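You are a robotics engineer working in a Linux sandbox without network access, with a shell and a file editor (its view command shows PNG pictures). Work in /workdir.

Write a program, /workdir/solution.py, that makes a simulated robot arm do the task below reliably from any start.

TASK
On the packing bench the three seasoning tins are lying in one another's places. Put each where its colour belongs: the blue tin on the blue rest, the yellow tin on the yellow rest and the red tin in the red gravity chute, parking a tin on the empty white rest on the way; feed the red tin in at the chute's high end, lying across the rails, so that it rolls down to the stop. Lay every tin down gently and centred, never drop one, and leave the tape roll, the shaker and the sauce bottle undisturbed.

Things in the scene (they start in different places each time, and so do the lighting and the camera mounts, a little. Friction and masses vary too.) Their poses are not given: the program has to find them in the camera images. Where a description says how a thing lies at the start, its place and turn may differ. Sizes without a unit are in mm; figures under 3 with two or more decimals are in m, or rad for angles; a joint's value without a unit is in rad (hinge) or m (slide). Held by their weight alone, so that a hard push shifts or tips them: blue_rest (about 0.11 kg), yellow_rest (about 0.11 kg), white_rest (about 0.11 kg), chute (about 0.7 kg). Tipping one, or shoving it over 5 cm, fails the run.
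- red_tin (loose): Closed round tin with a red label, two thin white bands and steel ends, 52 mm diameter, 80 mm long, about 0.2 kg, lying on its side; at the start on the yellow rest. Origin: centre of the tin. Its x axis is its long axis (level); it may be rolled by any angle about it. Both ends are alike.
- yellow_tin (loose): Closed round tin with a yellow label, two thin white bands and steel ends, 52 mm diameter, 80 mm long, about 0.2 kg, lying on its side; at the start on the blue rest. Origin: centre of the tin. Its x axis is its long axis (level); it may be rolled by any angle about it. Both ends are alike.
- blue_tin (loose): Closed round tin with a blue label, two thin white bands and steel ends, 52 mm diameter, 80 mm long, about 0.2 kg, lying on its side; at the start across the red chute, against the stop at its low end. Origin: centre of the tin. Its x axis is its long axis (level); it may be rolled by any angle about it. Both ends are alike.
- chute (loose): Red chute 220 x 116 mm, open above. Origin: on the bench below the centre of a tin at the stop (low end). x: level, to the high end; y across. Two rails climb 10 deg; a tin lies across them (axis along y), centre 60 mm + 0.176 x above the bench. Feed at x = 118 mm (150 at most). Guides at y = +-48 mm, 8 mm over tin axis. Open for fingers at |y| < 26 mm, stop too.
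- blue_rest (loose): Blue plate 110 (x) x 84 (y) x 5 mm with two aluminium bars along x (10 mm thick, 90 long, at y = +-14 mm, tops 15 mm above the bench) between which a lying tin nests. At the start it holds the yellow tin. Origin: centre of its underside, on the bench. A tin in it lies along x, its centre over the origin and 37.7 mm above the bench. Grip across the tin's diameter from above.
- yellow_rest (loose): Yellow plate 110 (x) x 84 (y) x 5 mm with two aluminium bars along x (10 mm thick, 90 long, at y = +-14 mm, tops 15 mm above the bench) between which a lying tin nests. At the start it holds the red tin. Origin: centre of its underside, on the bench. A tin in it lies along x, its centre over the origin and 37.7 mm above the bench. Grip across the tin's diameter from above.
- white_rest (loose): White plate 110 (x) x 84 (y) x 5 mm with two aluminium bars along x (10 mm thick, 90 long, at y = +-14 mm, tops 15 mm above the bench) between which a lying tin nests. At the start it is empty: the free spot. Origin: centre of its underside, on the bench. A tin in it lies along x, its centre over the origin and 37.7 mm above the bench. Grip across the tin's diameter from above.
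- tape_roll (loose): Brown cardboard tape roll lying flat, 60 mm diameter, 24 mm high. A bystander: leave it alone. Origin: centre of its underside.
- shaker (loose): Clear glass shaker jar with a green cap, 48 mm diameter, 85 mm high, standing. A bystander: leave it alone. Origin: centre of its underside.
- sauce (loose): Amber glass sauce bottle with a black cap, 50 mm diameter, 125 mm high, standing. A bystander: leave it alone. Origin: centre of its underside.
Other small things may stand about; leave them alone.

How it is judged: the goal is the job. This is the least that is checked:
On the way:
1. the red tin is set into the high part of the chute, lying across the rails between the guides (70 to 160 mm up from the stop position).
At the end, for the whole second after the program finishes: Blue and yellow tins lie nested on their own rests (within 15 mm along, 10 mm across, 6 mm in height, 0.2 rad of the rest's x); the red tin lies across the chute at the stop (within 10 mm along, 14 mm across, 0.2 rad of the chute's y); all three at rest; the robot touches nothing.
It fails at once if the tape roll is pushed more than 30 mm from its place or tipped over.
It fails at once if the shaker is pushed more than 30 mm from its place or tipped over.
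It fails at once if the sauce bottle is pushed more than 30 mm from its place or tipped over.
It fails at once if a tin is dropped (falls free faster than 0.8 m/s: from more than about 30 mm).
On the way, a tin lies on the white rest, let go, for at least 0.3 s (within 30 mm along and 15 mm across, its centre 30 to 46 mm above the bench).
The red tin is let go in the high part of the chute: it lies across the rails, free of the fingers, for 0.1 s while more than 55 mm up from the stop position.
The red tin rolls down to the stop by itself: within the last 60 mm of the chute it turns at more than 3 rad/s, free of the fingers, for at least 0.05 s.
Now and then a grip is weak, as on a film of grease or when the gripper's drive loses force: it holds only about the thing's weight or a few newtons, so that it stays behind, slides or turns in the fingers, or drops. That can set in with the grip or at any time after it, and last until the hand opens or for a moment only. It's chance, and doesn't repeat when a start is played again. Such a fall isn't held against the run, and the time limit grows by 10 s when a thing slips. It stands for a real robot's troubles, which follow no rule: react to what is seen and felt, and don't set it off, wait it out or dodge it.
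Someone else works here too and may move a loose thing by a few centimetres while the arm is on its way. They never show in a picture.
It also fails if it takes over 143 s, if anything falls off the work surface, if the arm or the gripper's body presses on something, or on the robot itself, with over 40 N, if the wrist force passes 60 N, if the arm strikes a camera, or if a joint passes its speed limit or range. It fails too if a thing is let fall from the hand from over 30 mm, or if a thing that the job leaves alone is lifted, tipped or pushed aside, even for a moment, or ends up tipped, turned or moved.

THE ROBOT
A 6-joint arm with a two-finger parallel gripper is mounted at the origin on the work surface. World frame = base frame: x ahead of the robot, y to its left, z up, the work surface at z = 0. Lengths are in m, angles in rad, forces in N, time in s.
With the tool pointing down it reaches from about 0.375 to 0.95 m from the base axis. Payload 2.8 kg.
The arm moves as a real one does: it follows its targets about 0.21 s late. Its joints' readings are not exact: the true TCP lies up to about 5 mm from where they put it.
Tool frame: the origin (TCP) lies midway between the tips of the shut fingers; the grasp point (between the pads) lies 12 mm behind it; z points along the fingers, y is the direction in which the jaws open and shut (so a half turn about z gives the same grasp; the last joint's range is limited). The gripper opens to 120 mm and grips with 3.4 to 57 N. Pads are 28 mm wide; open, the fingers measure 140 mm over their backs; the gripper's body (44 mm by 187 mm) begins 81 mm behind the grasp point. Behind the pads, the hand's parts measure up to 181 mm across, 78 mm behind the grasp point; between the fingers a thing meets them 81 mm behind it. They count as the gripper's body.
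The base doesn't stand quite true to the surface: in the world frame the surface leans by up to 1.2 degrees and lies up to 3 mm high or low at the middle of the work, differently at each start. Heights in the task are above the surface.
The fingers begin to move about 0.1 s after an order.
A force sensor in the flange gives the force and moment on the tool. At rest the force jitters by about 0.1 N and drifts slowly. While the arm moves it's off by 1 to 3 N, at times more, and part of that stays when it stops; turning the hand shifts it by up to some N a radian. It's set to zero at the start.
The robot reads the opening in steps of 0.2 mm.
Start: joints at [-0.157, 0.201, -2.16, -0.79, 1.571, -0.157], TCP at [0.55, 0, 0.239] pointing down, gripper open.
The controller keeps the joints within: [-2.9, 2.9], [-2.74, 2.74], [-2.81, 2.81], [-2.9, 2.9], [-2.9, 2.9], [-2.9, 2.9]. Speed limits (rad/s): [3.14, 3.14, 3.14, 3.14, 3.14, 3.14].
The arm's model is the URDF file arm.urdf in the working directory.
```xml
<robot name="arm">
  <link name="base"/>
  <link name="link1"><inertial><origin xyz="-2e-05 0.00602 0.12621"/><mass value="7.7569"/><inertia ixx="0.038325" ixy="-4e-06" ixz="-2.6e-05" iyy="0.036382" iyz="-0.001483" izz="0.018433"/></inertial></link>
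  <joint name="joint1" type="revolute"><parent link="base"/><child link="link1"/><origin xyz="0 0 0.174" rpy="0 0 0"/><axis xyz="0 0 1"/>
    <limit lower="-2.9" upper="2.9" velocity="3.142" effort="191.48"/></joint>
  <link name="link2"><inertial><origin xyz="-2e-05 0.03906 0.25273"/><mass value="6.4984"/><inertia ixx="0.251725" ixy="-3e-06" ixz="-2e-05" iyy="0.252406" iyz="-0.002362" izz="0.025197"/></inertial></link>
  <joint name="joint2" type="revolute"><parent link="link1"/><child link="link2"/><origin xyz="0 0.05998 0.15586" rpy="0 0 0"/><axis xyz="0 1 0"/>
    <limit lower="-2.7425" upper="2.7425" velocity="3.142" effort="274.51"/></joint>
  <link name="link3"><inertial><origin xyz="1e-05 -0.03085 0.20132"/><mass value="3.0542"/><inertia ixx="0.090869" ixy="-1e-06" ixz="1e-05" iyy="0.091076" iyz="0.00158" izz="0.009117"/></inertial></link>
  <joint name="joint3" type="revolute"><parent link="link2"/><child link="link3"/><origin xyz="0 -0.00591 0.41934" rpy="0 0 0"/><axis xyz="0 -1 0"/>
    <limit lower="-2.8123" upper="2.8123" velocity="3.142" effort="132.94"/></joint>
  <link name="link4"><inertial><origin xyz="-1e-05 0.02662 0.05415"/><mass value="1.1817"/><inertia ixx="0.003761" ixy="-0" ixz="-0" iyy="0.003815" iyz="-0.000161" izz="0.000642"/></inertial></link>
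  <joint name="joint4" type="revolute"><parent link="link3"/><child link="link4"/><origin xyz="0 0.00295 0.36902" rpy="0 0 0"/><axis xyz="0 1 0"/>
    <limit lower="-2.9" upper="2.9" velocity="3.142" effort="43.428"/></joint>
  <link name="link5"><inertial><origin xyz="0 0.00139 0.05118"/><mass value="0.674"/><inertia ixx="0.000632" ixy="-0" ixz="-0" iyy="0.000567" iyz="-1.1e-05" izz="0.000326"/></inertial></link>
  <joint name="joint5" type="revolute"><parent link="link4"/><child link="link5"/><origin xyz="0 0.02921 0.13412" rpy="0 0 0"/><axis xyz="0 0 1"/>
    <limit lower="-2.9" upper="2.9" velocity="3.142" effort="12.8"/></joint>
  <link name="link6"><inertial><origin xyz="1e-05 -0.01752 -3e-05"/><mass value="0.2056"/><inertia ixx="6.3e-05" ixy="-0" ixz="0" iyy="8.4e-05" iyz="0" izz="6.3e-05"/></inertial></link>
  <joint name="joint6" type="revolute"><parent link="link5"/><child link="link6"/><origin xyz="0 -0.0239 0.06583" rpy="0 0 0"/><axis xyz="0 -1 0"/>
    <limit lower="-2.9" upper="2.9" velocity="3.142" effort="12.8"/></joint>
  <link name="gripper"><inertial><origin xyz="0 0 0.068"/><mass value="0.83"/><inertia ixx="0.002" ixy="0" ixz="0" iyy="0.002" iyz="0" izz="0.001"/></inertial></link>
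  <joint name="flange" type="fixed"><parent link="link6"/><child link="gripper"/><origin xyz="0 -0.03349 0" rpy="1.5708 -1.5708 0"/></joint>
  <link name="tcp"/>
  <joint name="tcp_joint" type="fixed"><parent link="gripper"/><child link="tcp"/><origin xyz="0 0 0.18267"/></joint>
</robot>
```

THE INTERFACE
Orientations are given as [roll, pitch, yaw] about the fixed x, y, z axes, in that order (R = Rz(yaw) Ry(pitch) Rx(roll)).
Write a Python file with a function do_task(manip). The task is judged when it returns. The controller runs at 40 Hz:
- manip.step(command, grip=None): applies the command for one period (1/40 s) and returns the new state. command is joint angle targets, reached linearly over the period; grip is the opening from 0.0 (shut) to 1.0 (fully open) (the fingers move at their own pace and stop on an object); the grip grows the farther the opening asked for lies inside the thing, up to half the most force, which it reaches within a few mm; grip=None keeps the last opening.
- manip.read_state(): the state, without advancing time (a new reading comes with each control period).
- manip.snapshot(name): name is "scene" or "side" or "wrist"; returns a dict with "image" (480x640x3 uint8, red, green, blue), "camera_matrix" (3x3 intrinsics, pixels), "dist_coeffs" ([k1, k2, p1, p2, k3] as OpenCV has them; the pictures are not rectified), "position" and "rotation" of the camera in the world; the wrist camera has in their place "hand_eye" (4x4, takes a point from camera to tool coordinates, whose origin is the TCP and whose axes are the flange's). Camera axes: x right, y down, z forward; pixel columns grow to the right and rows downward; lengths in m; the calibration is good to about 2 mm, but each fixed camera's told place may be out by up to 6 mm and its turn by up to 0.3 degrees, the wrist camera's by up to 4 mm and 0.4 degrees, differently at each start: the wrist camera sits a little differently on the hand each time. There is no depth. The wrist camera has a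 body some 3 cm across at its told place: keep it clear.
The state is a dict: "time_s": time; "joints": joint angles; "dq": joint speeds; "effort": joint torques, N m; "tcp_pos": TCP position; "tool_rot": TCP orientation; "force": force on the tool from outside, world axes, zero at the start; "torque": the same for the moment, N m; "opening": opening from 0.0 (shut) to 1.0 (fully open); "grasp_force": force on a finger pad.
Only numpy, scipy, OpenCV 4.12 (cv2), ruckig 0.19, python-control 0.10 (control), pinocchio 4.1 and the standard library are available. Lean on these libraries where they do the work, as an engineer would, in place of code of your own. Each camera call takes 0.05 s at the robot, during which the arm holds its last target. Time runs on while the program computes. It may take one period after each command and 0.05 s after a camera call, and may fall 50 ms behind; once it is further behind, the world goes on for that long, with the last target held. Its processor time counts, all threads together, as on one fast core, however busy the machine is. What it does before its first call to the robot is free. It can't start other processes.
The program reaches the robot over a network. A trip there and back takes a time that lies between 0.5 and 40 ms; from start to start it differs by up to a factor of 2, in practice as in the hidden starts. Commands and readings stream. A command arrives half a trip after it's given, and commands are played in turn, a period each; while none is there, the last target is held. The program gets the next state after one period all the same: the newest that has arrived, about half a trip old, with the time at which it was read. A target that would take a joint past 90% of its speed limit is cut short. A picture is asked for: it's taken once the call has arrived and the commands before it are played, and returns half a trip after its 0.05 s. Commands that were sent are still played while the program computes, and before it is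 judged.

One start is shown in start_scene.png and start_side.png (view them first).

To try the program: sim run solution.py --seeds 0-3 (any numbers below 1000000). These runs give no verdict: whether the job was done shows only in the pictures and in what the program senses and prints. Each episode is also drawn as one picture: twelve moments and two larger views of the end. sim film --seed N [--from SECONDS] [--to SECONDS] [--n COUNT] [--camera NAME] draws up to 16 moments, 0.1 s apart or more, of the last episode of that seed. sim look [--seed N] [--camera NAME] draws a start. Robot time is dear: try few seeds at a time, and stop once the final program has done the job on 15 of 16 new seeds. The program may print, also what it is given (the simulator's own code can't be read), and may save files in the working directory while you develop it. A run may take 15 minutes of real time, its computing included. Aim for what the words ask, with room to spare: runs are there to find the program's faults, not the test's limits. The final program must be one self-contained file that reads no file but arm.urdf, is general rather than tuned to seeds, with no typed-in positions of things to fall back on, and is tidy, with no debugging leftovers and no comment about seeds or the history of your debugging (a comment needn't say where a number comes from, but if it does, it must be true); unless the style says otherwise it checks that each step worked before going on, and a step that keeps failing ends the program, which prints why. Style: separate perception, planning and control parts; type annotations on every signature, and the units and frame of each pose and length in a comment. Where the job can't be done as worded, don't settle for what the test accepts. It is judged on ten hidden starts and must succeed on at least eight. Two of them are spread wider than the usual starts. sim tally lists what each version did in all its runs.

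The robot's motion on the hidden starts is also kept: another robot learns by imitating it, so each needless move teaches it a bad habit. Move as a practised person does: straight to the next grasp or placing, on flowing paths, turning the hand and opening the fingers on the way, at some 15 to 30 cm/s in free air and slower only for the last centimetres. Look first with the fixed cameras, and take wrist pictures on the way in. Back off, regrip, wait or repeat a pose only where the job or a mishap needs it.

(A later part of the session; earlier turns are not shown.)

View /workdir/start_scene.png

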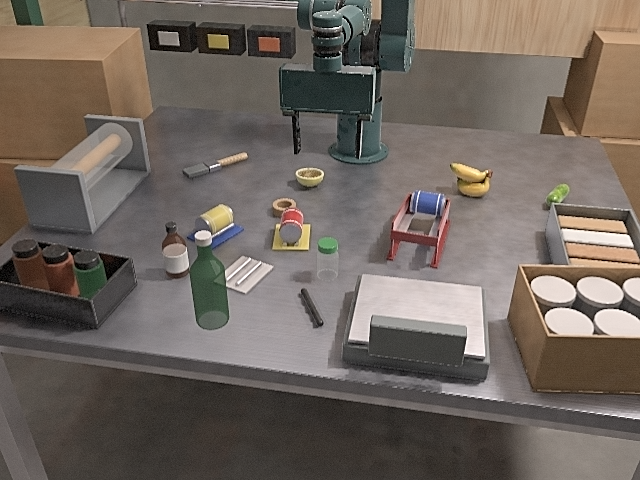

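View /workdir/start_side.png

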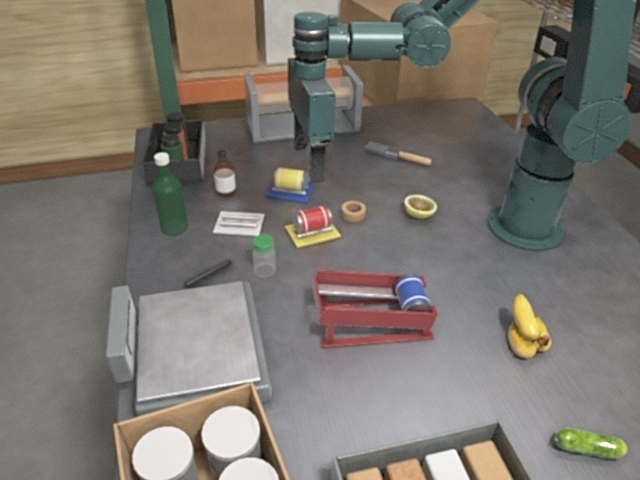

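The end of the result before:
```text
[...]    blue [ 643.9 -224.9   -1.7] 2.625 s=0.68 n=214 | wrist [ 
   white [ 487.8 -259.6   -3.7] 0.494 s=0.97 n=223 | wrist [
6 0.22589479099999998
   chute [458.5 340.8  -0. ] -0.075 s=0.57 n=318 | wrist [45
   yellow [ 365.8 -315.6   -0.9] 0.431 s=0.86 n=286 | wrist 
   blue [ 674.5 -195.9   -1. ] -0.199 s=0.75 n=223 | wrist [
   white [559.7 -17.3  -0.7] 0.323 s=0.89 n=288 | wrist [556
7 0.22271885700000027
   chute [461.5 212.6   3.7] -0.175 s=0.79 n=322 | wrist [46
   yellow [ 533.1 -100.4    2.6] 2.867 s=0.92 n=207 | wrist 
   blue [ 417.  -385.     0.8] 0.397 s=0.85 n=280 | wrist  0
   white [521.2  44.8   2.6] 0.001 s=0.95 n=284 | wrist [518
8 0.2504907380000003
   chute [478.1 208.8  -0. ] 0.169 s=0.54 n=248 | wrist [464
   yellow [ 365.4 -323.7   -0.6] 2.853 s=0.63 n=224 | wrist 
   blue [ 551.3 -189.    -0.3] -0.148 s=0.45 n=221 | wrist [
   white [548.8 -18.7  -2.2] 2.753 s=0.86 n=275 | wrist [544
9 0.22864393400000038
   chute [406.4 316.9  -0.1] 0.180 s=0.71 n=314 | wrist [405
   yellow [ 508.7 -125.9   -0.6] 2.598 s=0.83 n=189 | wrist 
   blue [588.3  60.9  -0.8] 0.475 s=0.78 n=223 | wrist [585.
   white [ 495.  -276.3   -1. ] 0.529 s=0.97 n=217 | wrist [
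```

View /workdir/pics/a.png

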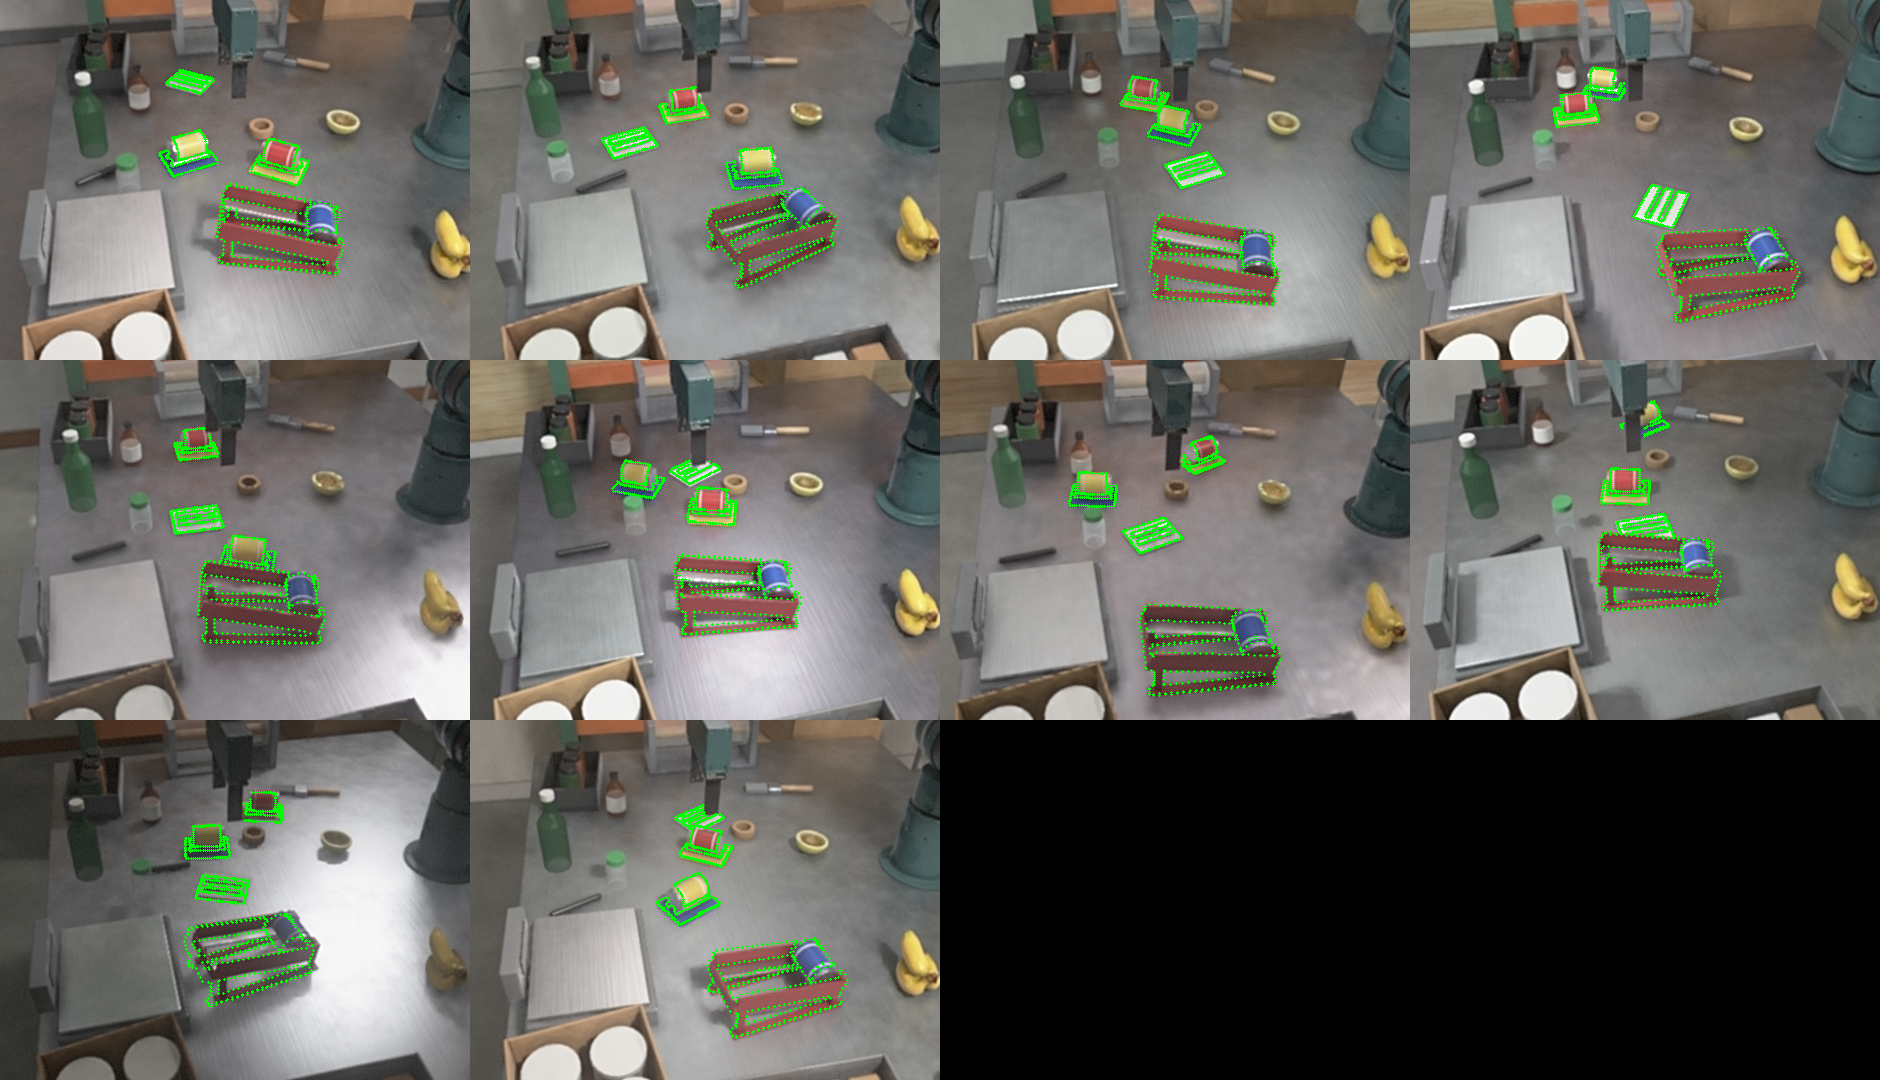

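```bash
cd /workdir; python3 - <<'E'
p='src/1_vision.py';s=open(p).read()
s=s.replace('''        ambient = cv2.blur(light, (15, 15))
        hues = [(red - green) / ambient, (green - blue) / ambient]
''','''        hues = [(red - green) / light, (green - blue) / light]
''')
s=s.replace('''    strength, steps = edges.strength(profile[4:]''','''    light = np.exp(profile[..., 2:])
    profile[..., :2] *= light / light.min(0)    # linear colour puts a blurred edge where it is
    strength, steps = edges.strength(profile[4:]''')
s=s.replace('''           step: float) -> tuple[float, Array]:
    """Best score and pose among `poses` moved by `shifts` (m, world), `step` (m) apart."""''','''           step: float, cap: float = 1.0) -> tuple[float, Array]:
    """Best score and pose among `poses` moved by `shifts` (m, world), `step` (m) apart.

    No edge point counts for more than `cap` clear edges.
    """''').replace('np.clip(strength, -0.5, 1.0)','np.clip(strength, -0.5 * cap, cap)')
open(p,'w').write(s)
E
python3 t1.py | cut -c1-130 | sed -n '21,25p;31,35p;41,45p'; sed -i 's/for sig in (0,2,5)/for sig in (0,)/' t4.py; python3 t4.py
sed -i 's/sh,.001)/sh,.001,5)/; s/span(.005,.0025)/span(.005,.00125)/' t3.py; python3 t3.py
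```

View /workdir/pics/a.png

```text
4 0.21824184099999977
   chute [453.3 266.6   2. ] -0.249 s=0.76 n=323 | wrist [454.9 267.5  -3. ] -0.250 s=0.73 n=163 0.015
   yellow [ 518.7 -371.     3.3] -0.030 s=0.81 n=204 | wrist  0.003
   blue [503.1  97.5   1.2] 2.688 s=0.58 n=165 | wrist [508.8  99.6  -1.5] 2.751 s=0.78 n=274 0.014
   white [582.  -64.    2.9] -0.025 s=0.87 n=306 | wrist [583.5 -64.9  -4.3] -0.041 s=0.96 n=301 0.013
6 0.2203497539999999
   chute [457.8 338.1  -0.6] -0.072 s=0.78 n=317 | wrist [454.3 341.4  -0.2] -0.093 s=1.00 n=26 0.01
   yellow [ 365.3 -316.1   -1.1] 0.415 s=0.87 n=299 | wrist  0.003
   blue [ 673.6 -196.    -1. ] -0.210 s=0.73 n=223 | wrist [ 670.4 -199.    -6.8] -0.188 s=0.77 n=140 0.013
   white [559.7 -17.3  -0.7] 0.323 s=0.89 n=288 | wrist [556.6 -18.3   0.3] 0.318 s=0.78 n=307 0.013
8 0.2516822510000001
   chute [469.6 208.6  -1. ] 0.170 s=0.65 n=247 | wrist [464.8 212.1  -3.3] 0.155 s=0.86 n=228 0.016
   yellow [ 365.3 -322.6   -0.6] -0.306 s=0.70 n=218 | wrist  0.003
   blue [ 552.  -190.6   -0.5] -0.133 s=0.50 n=221 | wrist [ 545.9 -185.1   -2.4] -0.153 s=0.77 n=288 0.014
   white [548.8 -18.7  -2.2] 2.753 s=0.86 n=275 | wrist [544.7 -17.   -3.2] 2.734 s=0.88 n=306 0.013
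0 0 {'yellow': array([ 2. ,  3.2, -1.5, -2. , -0.4]), 'blue': array([0.4, 4.2, 0.7, 3.2, 2.1, 1.1]), 'chute': array([ 0.4, -1.5])} [93.5 91. ]
0 4.8 {'yellow': array([ 0.8,  1. , -2.9, -2.4, -1. ]), 'blue': array([-0.1,  4.3,  0.5,  3. ,  0.1,  0.9]), 'chute': array([ 0.4, -1.5])} [93.8 90.4]
0 [-0.6  0.6 -0.9] 0.8147726413162109 78
1 [-0.  -3.3  0.3] 0.8000022023416309 82
2 [-1.5 -0.4  0.5] 0.796546852226677 80
3 [-5.8  2.5 -4.1] 0.7919907236838051 75
4 [-4.9  2.6  1.1] 0.8759986564511895 78
5 [4.1 0.  2.5] 0.8710218157893601 80
6 [-2.8 -3.3 -5.7] 0.7759119370149934 79
7 [-6.   1.3 -3.3] 0.8551358291604156 77
8 [ 0.4 -2.4 -0.6] 0.7522997500935779 81
9 [ 1.6  0.8 -0.7] 0.8683057395189941 77
10 [-5.1 -1.8 -0.1] 0.7133032654063226 89
11 [-4.2 -0.6  4.5] 0.47278832400388615 91
12 [-0.7  0.5 -0. ] 0.802462106886035 78
13 [-5.  -3.2 -3.9] 0.7982947519651298 81
14 [-5.1 -1.7  0.6] 0.7049721429499753 89
15 [-0.7  0.6 -0.8] 0.696641020493628 89
[-1.6 -0.2 -1.1] [3.2 2.1 2.4]
```

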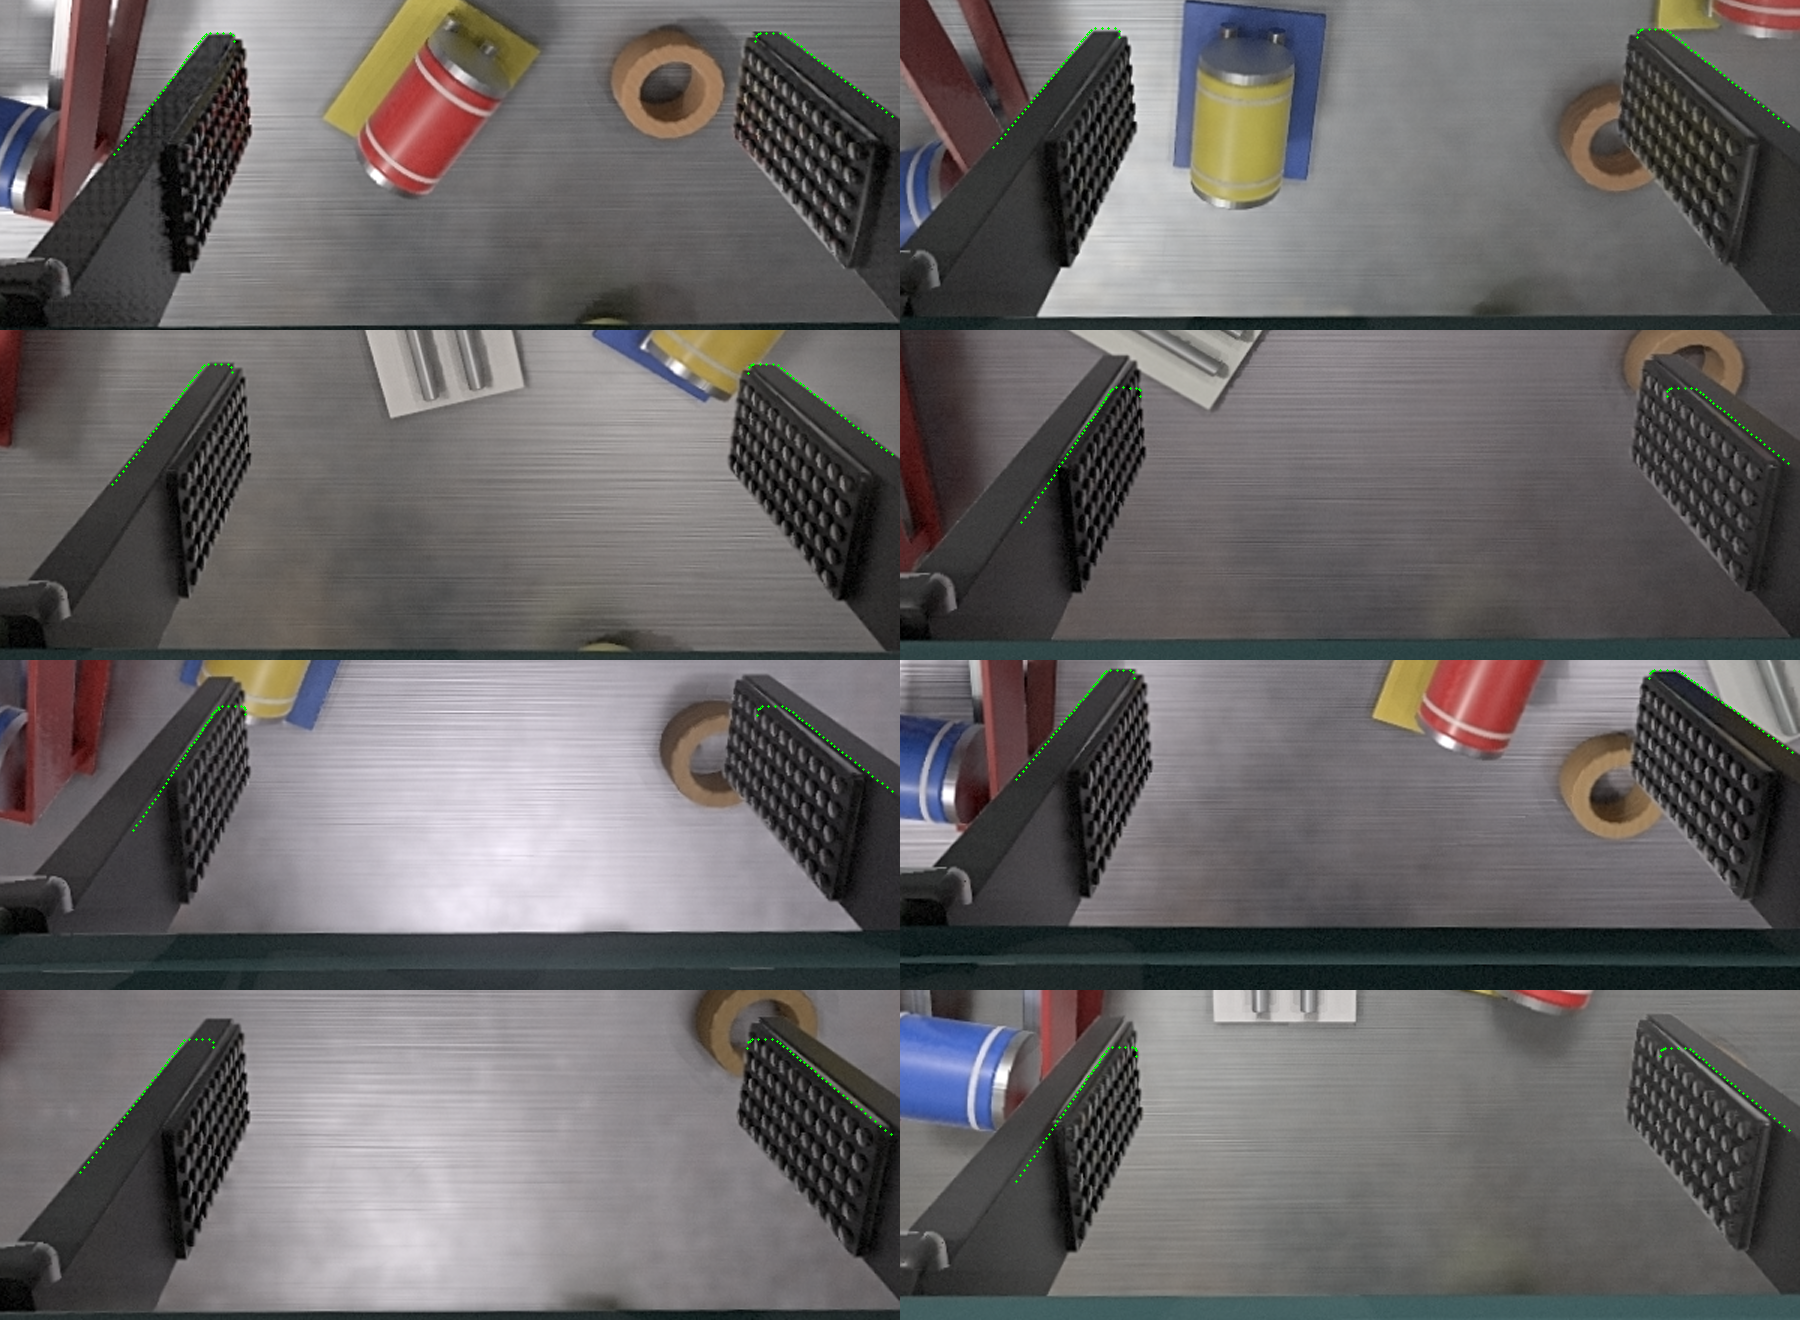

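```bash
cd /workdir; python3 - <<'E'
import re
p='src/0_head.py';s=open(p).read()
a=s.index('def finger_backs');b=s.index('TINS = {name');s=s[:a]+s[b:]
s=s.replace('''BENCH, RED, YELLOW, BLUE, WHITE, STEEL, BAND, HAND, FINGER = range(9)''','''BENCH, RED, YELLOW, BLUE, AMBER, WHITE, STEEL, BAND, HAND = range(9)''')
s=s.replace('''TINTS = np.zeros((9, 3))    # R - G, G - B and brightness against the bench, by material
TINTS[[RED, YELLOW, BLUE, FINGER]] = (0.9, 0, 0), (0.1, 0.6, 0), (-0.3, -0.55, 0), (0, 0, -1)''','''HUES = np.zeros((9, 2))    # R - G and G - B over brightness, by material
HUES[[RED, YELLOW, BLUE, AMBER]] = (0.9, 0.0), (0.1, 0.6), (-0.3, -0.55), (0.3, 0.14)''')
open(p,'w').write(s)
p='src/1_vision.py';s=open(p).read()
s=s.replace('TINTS','HUES').replace('for i in range(3))\n        grey','for i in range(2))\n        grey').replace('unit change of features','unit change of hue')
s=s.replace('''           step: float, cap: float = 1.0) -> tuple[float, Array]:
    """Best score and pose among `poses` moved by `shifts` (m, world), `step` (m) apart.

    No edge point counts for more than `cap` clear edges.
    """''','''           step: float) -> tuple[float, Array]:
    """Best score and pose among `poses` moved by `shifts` (m, world), `step` (m) apart."""''').replace('np.clip(strength, -0.5 * cap, cap)','np.clip(strength, -0.5, 1.0)')
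open(p,'w').write(s)
p='src/2_survey.py';s=open(p).read()
s=s.replace('TINTS[colour, :2] / np.linalg.norm(TINTS[colour])','HUES[colour] / np.linalg.norm(HUES[colour])')
s+='''def find_bottle(views: Sequence[View]) -> Array:
    """Foot of the sauce bottle (m, world): a pale label, amber shoulders and a dark cap."""
    total = np.zeros(CELL_X.shape, np.float32)
    for view in views:
        label, shoulder, cap = (cv2.blur(top_view(view, z), (3, 3)) for z in (0.03, 0.085, 0.118))
        amber = np.clip(shoulder[..., :2] @ HUES[AMBER] / np.sum(HUES[AMBER] ** 2), 0, 0.6) / 0.6
        pale = np.clip(label[..., 2] - shoulder[..., 2], 0, 0.5) / 0.5
        dark = np.clip(label[..., 2] - cap[..., 2], 0, 0.7) / 0.7
        grey = np.clip(1.5 - 5 * np.linalg.norm(label[..., :2], axis=2), 0, 1)
        grey *= np.clip(1.5 - 5 * np.linalg.norm(cap[..., :2], axis=2), 0, 1)
        total += np.sqrt(cv2.blur((amber * pale * dark * grey).astype(np.float32), (5, 5)).clip(0))
    return cell_point(peaks(total, 1)[0])


'''
open(p,'w').write(s)
E
cat > t5.py <<'E'
from dev import *
np.set_printoptions(precision=3);L=[]
for i in range(10):
    d=pickle.load(open(f'data/s{i}.pkl','rb'));V=[mkview(d[n],d['state']) for n in('scene','side')]
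    F=survey(V);t=time.process_time();b=find_bottle(V);print(i,b,round(time.process_time()-t,3),min(np.linalg.norm(f.pose[:2,3]-b[:2]) for f in F.values()))
    for v in V:
        im=cv2.resize(v.img,None,fx=3,fy=3,interpolation=cv2.INTER_CUBIC)
        for z in(0,.03,.085,.125): cv2.circle(im,tuple((v.project(b+[0,0,z])*3+1).astype(int)),2,(0,255,0),-1)
        u=(v.project(b+[0,0,.06])*3).astype(int);L.append(np.pad(im,((200,200),(200,200),(0,0)))[u[1]+70:u[1]+330,u[0]+110:u[0]+290])
cv2.imwrite('pics/a.png',mosaic(L,10))
E
python3 t5.py; for s in $(seq 100 129); do sim look --seed $s >/dev/null; done; python3 -c "
import cv2,numpy as np
L=[cv2.imread(f'pics/look_{s}.png')[140:370,100:530] for s in range(100,130)]
cv2.imwrite('pics/b.png',np.vstack([np.hstack(L[i:i+5]) for i in range(0,30,5)]))"
```

View /workdir/pics/a.png

View /workdir/pics/b.png

```text
0 [ 0.716 -0.284  0.   ] 0.019 0.17299696271354392
1 [ 0.716 -0.344  0.   ] 0.019 0.22169128083011075
2 [ 0.712 -0.348  0.   ] 0.019 0.15558935691174672
3 [ 0.656 -0.42   0.   ] 0.018 0.1090090695006558
4 [ 0.692 -0.356  0.   ] 0.02 0.1739128237861944
5 [ 0.676 -0.388  0.   ] 0.018 0.1663198634778605
6 [0.872 0.4   0.   ] 0.018 0.41878444363384154
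7 [ 0.7   -0.372  0.   ] 0.018 0.28220987507254774
8 [0.448 0.552 0.   ] 0.018 0.3440344168695738
9 [ 0.72  -0.344  0.   ] 0.018 0.2349427056858426
[ WARN:0@0.006] global loadsave.cpp:275 findDecoder imread_('pics/look_100.png'): can't open/read file: check file path/integrity
Traceback (most recent call last):
  File "<string>", line 3, in <module>
    L=[cv2.imread(f'pics/look_{s}.png')[140:370,100:530] for s in range(100,130)]
       ~~~~~~~~~~~~~~~~~~~~~~~~~~~~~~~~^^^^^^^^^^^^^^^^^
TypeError: 'NoneType' object is not subscriptable
```

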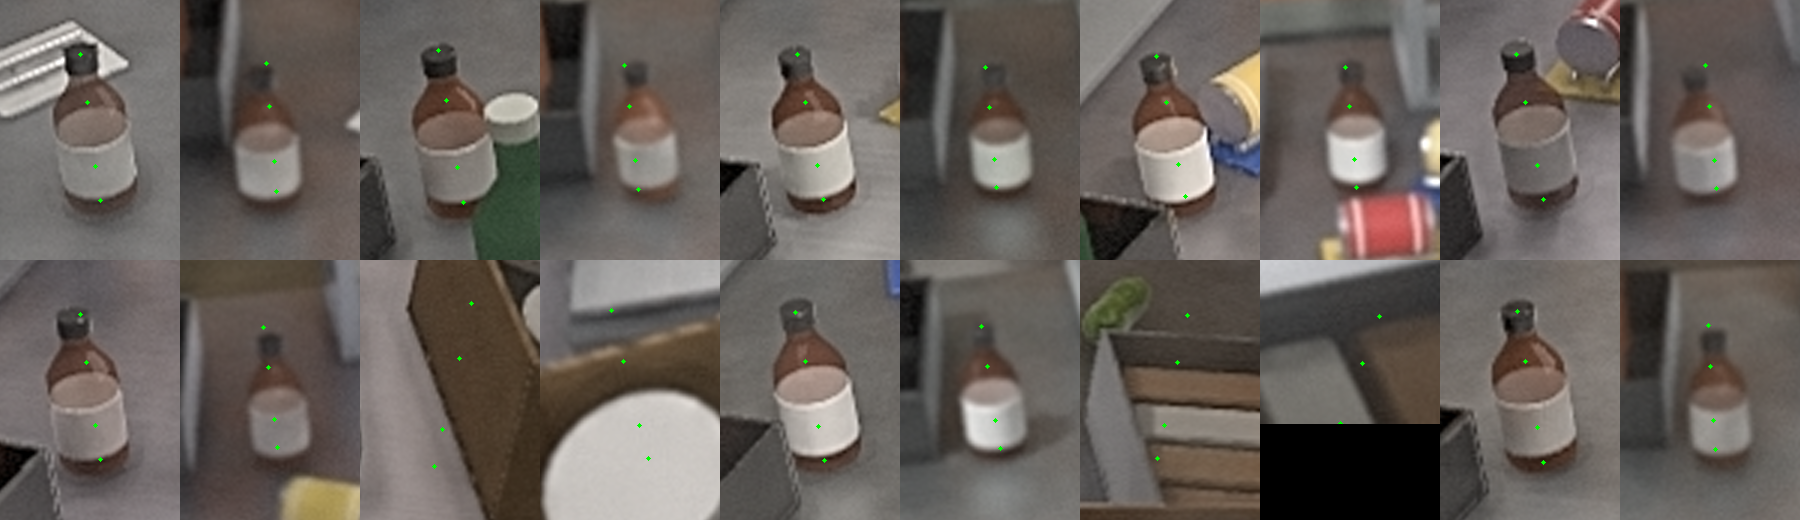

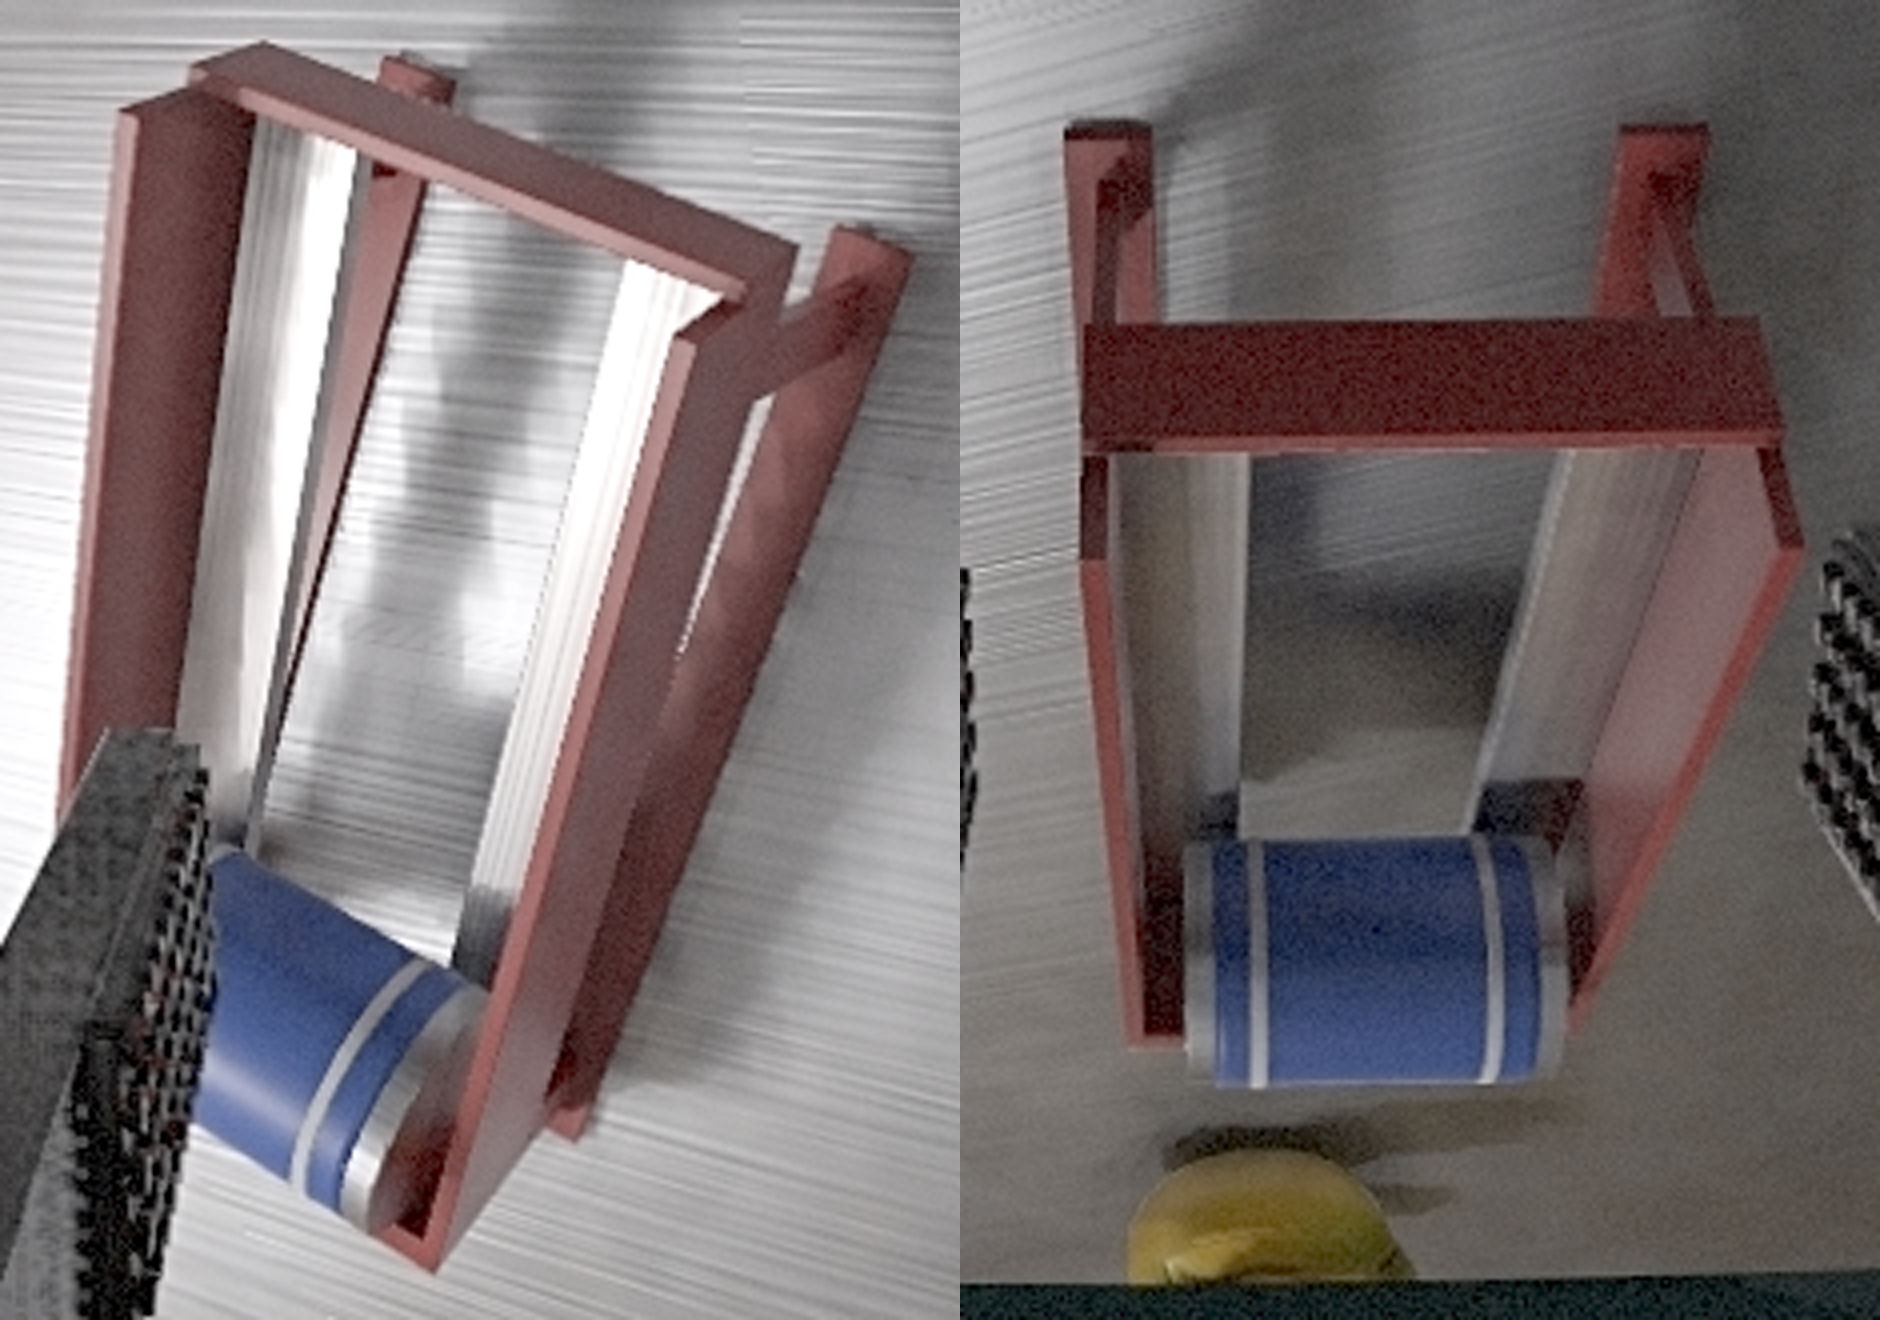

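```bash
cd /workdir; ls pics; sim look --seed 100; cat > t5.py <<'E'
from dev import *
import inspect
np.set_printoptions(precision=3);L=[]
op=S.peaks
def pk(s,n):
    c=op(s,7);print([(tuple(cell_point(x)[:2].round(2).tolist()),round(float(s[x]),2)) for x in c]);return c
S.peaks=pk
for i in range(10):
    d=pickle.load(open(f'data/s{i}.pkl','rb'));V=[mkview(d[n],d['state']) for n in('scene','side')]
    find_bottle(V)
E
python3 t5.py
```

```text
a.png
b.png
c.png
d.png
e0.png
e1.png
e10.png
e11.png
e12.png
e13.png
e14.png
e15.png
e16.png
e17.png
e2.png
e3.png
e4.png
e5.png
e6.png
e7.png
e8.png
e9.png
film_11_0.png
look_1.png
look_10.png
look_11.png
look_12.png
look_13.png
look_14.png
look_15.png
look_16.png
look_17.png
look_18.png
look_19.png
look_2.png
look_20.png
look_21.png
look_22.png
look_23.png
look_24.png
look_25.png
look_26.png
look_27.png
look_28.png
look_29.png
look_3.png
look_30.png
look_31.png
look_32.png
look_33.png
look_4.png
look_5.png
look_6.png
look_7.png
look_8.png
look_9.png
picture: /workdir/pics/look_34.png
[((0.72, -0.28), 1.61), ((0.88, 0.4), 1.16), ((0.64, 0.47), 0.98), ((0.45, 0.55), 0.99), ((0.4, 0.6), 0.92), ((0.58, 0.59), 0.84), ((0.79, 0.39), 0.81)]
[((0.72, -0.34), 1.65), ((0.88, 0.4), 1.32), ((0.8, 0.39), 0.96), ((0.68, 0.47), 0.92), ((0.6, 0.3), 0.92), ((0.45, 0.55), 0.9), ((0.69, 0.23), 0.76)]
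[((0.71, -0.35), 1.95), ((0.66, 0.47), 1.0), ((0.87, 0.4), 0.86), ((0.42, 0.62), 0.81), ((0.8, 0.39), 0.76), ((0.6, 0.62), 0.71), ((0.45, 0.55), 0.7)]
[((0.66, -0.42), 1.99), ((0.45, 0.56), 1.02), ((0.67, 0.47), 0.93), ((0.88, 0.4), 0.76), ((0.8, 0.39), 0.67), ((0.72, 0.48), 0.59), ((0.61, 0.6), 0.51)]
[((0.69, -0.36), 1.41), ((0.88, 0.4), 0.99), ((0.59, 0.6), 0.9), ((0.42, 0.6), 0.82), ((0.65, 0.47), 0.8), ((0.47, 0.6), 0.8), ((0.41, 0.55), 0.77)]
[((0.68, -0.39), 1.47), ((0.41, 0.62), 1.16), ((0.65, 0.46), 0.99), ((0.88, 0.4), 0.93), ((0.59, 0.59), 0.8), ((0.79, 0.39), 0.72), ((0.45, 0.55), 0.73)]
[((0.87, 0.4), 1.37), ((0.8, 0.4), 1.1), ((0.7, -0.3), 0.91), ((0.44, 0.55), 0.92), ((0.66, 0.47), 0.81), ((0.61, -0.13), 0.78), ((0.66, 0.34), 0.77)]
[((0.7, -0.37), 1.95), ((0.88, 0.4), 1.22), ((0.8, 0.39), 1.13), ((0.44, 0.55), 0.75), ((0.64, 0.5), 0.7), ((0.6, 0.53), 0.66), ((0.58, 0.58), 0.61)]
[((0.45, 0.55), 0.98), ((0.88, 0.4), 0.91), ((0.46, 0.6), 0.89), ((0.63, 0.62), 0.78), ((0.79, 0.39), 0.7), ((0.68, 0.5), 0.69), ((0.26, 0.37), 0.65)]
[((0.72, -0.34), 1.79), ((0.45, 0.56), 1.06), ((0.67, 0.47), 0.98), ((0.42, 0.62), 0.84), ((0.86, 0.41), 0.82), ((0.62, 0.32), 0.78), ((0.62, 0.56), 0.65)]
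```

```bash
cd /workdir; python3 -c "
import cv2,numpy as np
L=[cv2.imread(f'pics/look_{s}.png')[140:370,110:520] for s in range(4,34)]
cv2.imwrite('pics/b.png',np.vstack([np.hstack(L[i:i+5]) for i in range(0,30,5)]))"
cat > t6.py <<'E'
from explore import *
from scipy.optimize import least_squares
from scipy.signal import lfilter
np.set_printoptions(precision=3,suppress=True)
q=np.array([-0.157, 0.201, -2.16, -0.79, 1.571, -0.157])
for z in(.16,.02):
  for r in(.45,.375,.33,.3,.27): q=ik(np.array([r,0,z]),np.diag([1,-1,-1.]),q);print(z,r,q)
log,_=pickle.load(open('data/explore.pkl','rb'))
t=np.array([l[3]['time_s'] for l in log]);c=np.array([l[0] for l in log]);y=np.array([l[3]['joints'] for l in log])
T=np.arange(0,t[-1],.002)
def sim(x,j):
    u=np.interp(T-x[0],t,c[:,j])-c[0,j]
    for tau in x[1:]: a=np.exp(-.002/abs(tau));u=lfilter([1-a],[1,-a],u)
    return np.interp(t,T,u)+c[0,j]
for j in range(6):
    s=least_squares(lambda x:(sim(x,j)-y[:,j])[t>8.7],[.08,.12,.03]);print(j,s.x,np.std(s.fun))
E
python3 t6.py
```

View /workdir/pics/b.png

```text
0.16 0.45 [-0.193  0.227 -2.504 -1.16   1.571 -0.193]
0.16 0.375 [-0.232  0.096 -2.701 -1.225  1.571 -0.232]
0.16 0.33 [-0.264 -0.002 -2.814 -1.241  1.571 -0.264]
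0.16 0.3 [-0.292 -0.088 -2.886 -1.228  1.571 -0.292]
0.16 0.27 [-0.325 -0.211 -2.952 -1.17   1.571 -0.325]
0.02 0.45 [-0.189  0.669 -2.517 -1.616  1.571 -0.189]
0.02 0.375 [-0.232  0.898 -2.701 -2.028  1.571 -0.232]
0.02 0.33 [-0.264  1.065 -2.815 -2.308  1.571 -0.264]
0.02 0.3 [-0.292  1.264 -2.887 -2.58   1.571 -0.292]
0.02 0.27 [-0.325  1.584 -2.953 -2.967  1.571 -0.325]
0 [0.111 0.132 0.   ] 0.0019600641365963858
1 [0.137 0.106 0.001] 0.003169140010285458
2 [0.065 0.115 0.057] 0.003408397394410196
3 [0.049 0.095 0.095] 0.0036362492168683664
4 [ 0.092  0.152 -0.   ] 0.0008966229523370207
5 [0.063 0.128 0.042] 0.0007620396488357925
```

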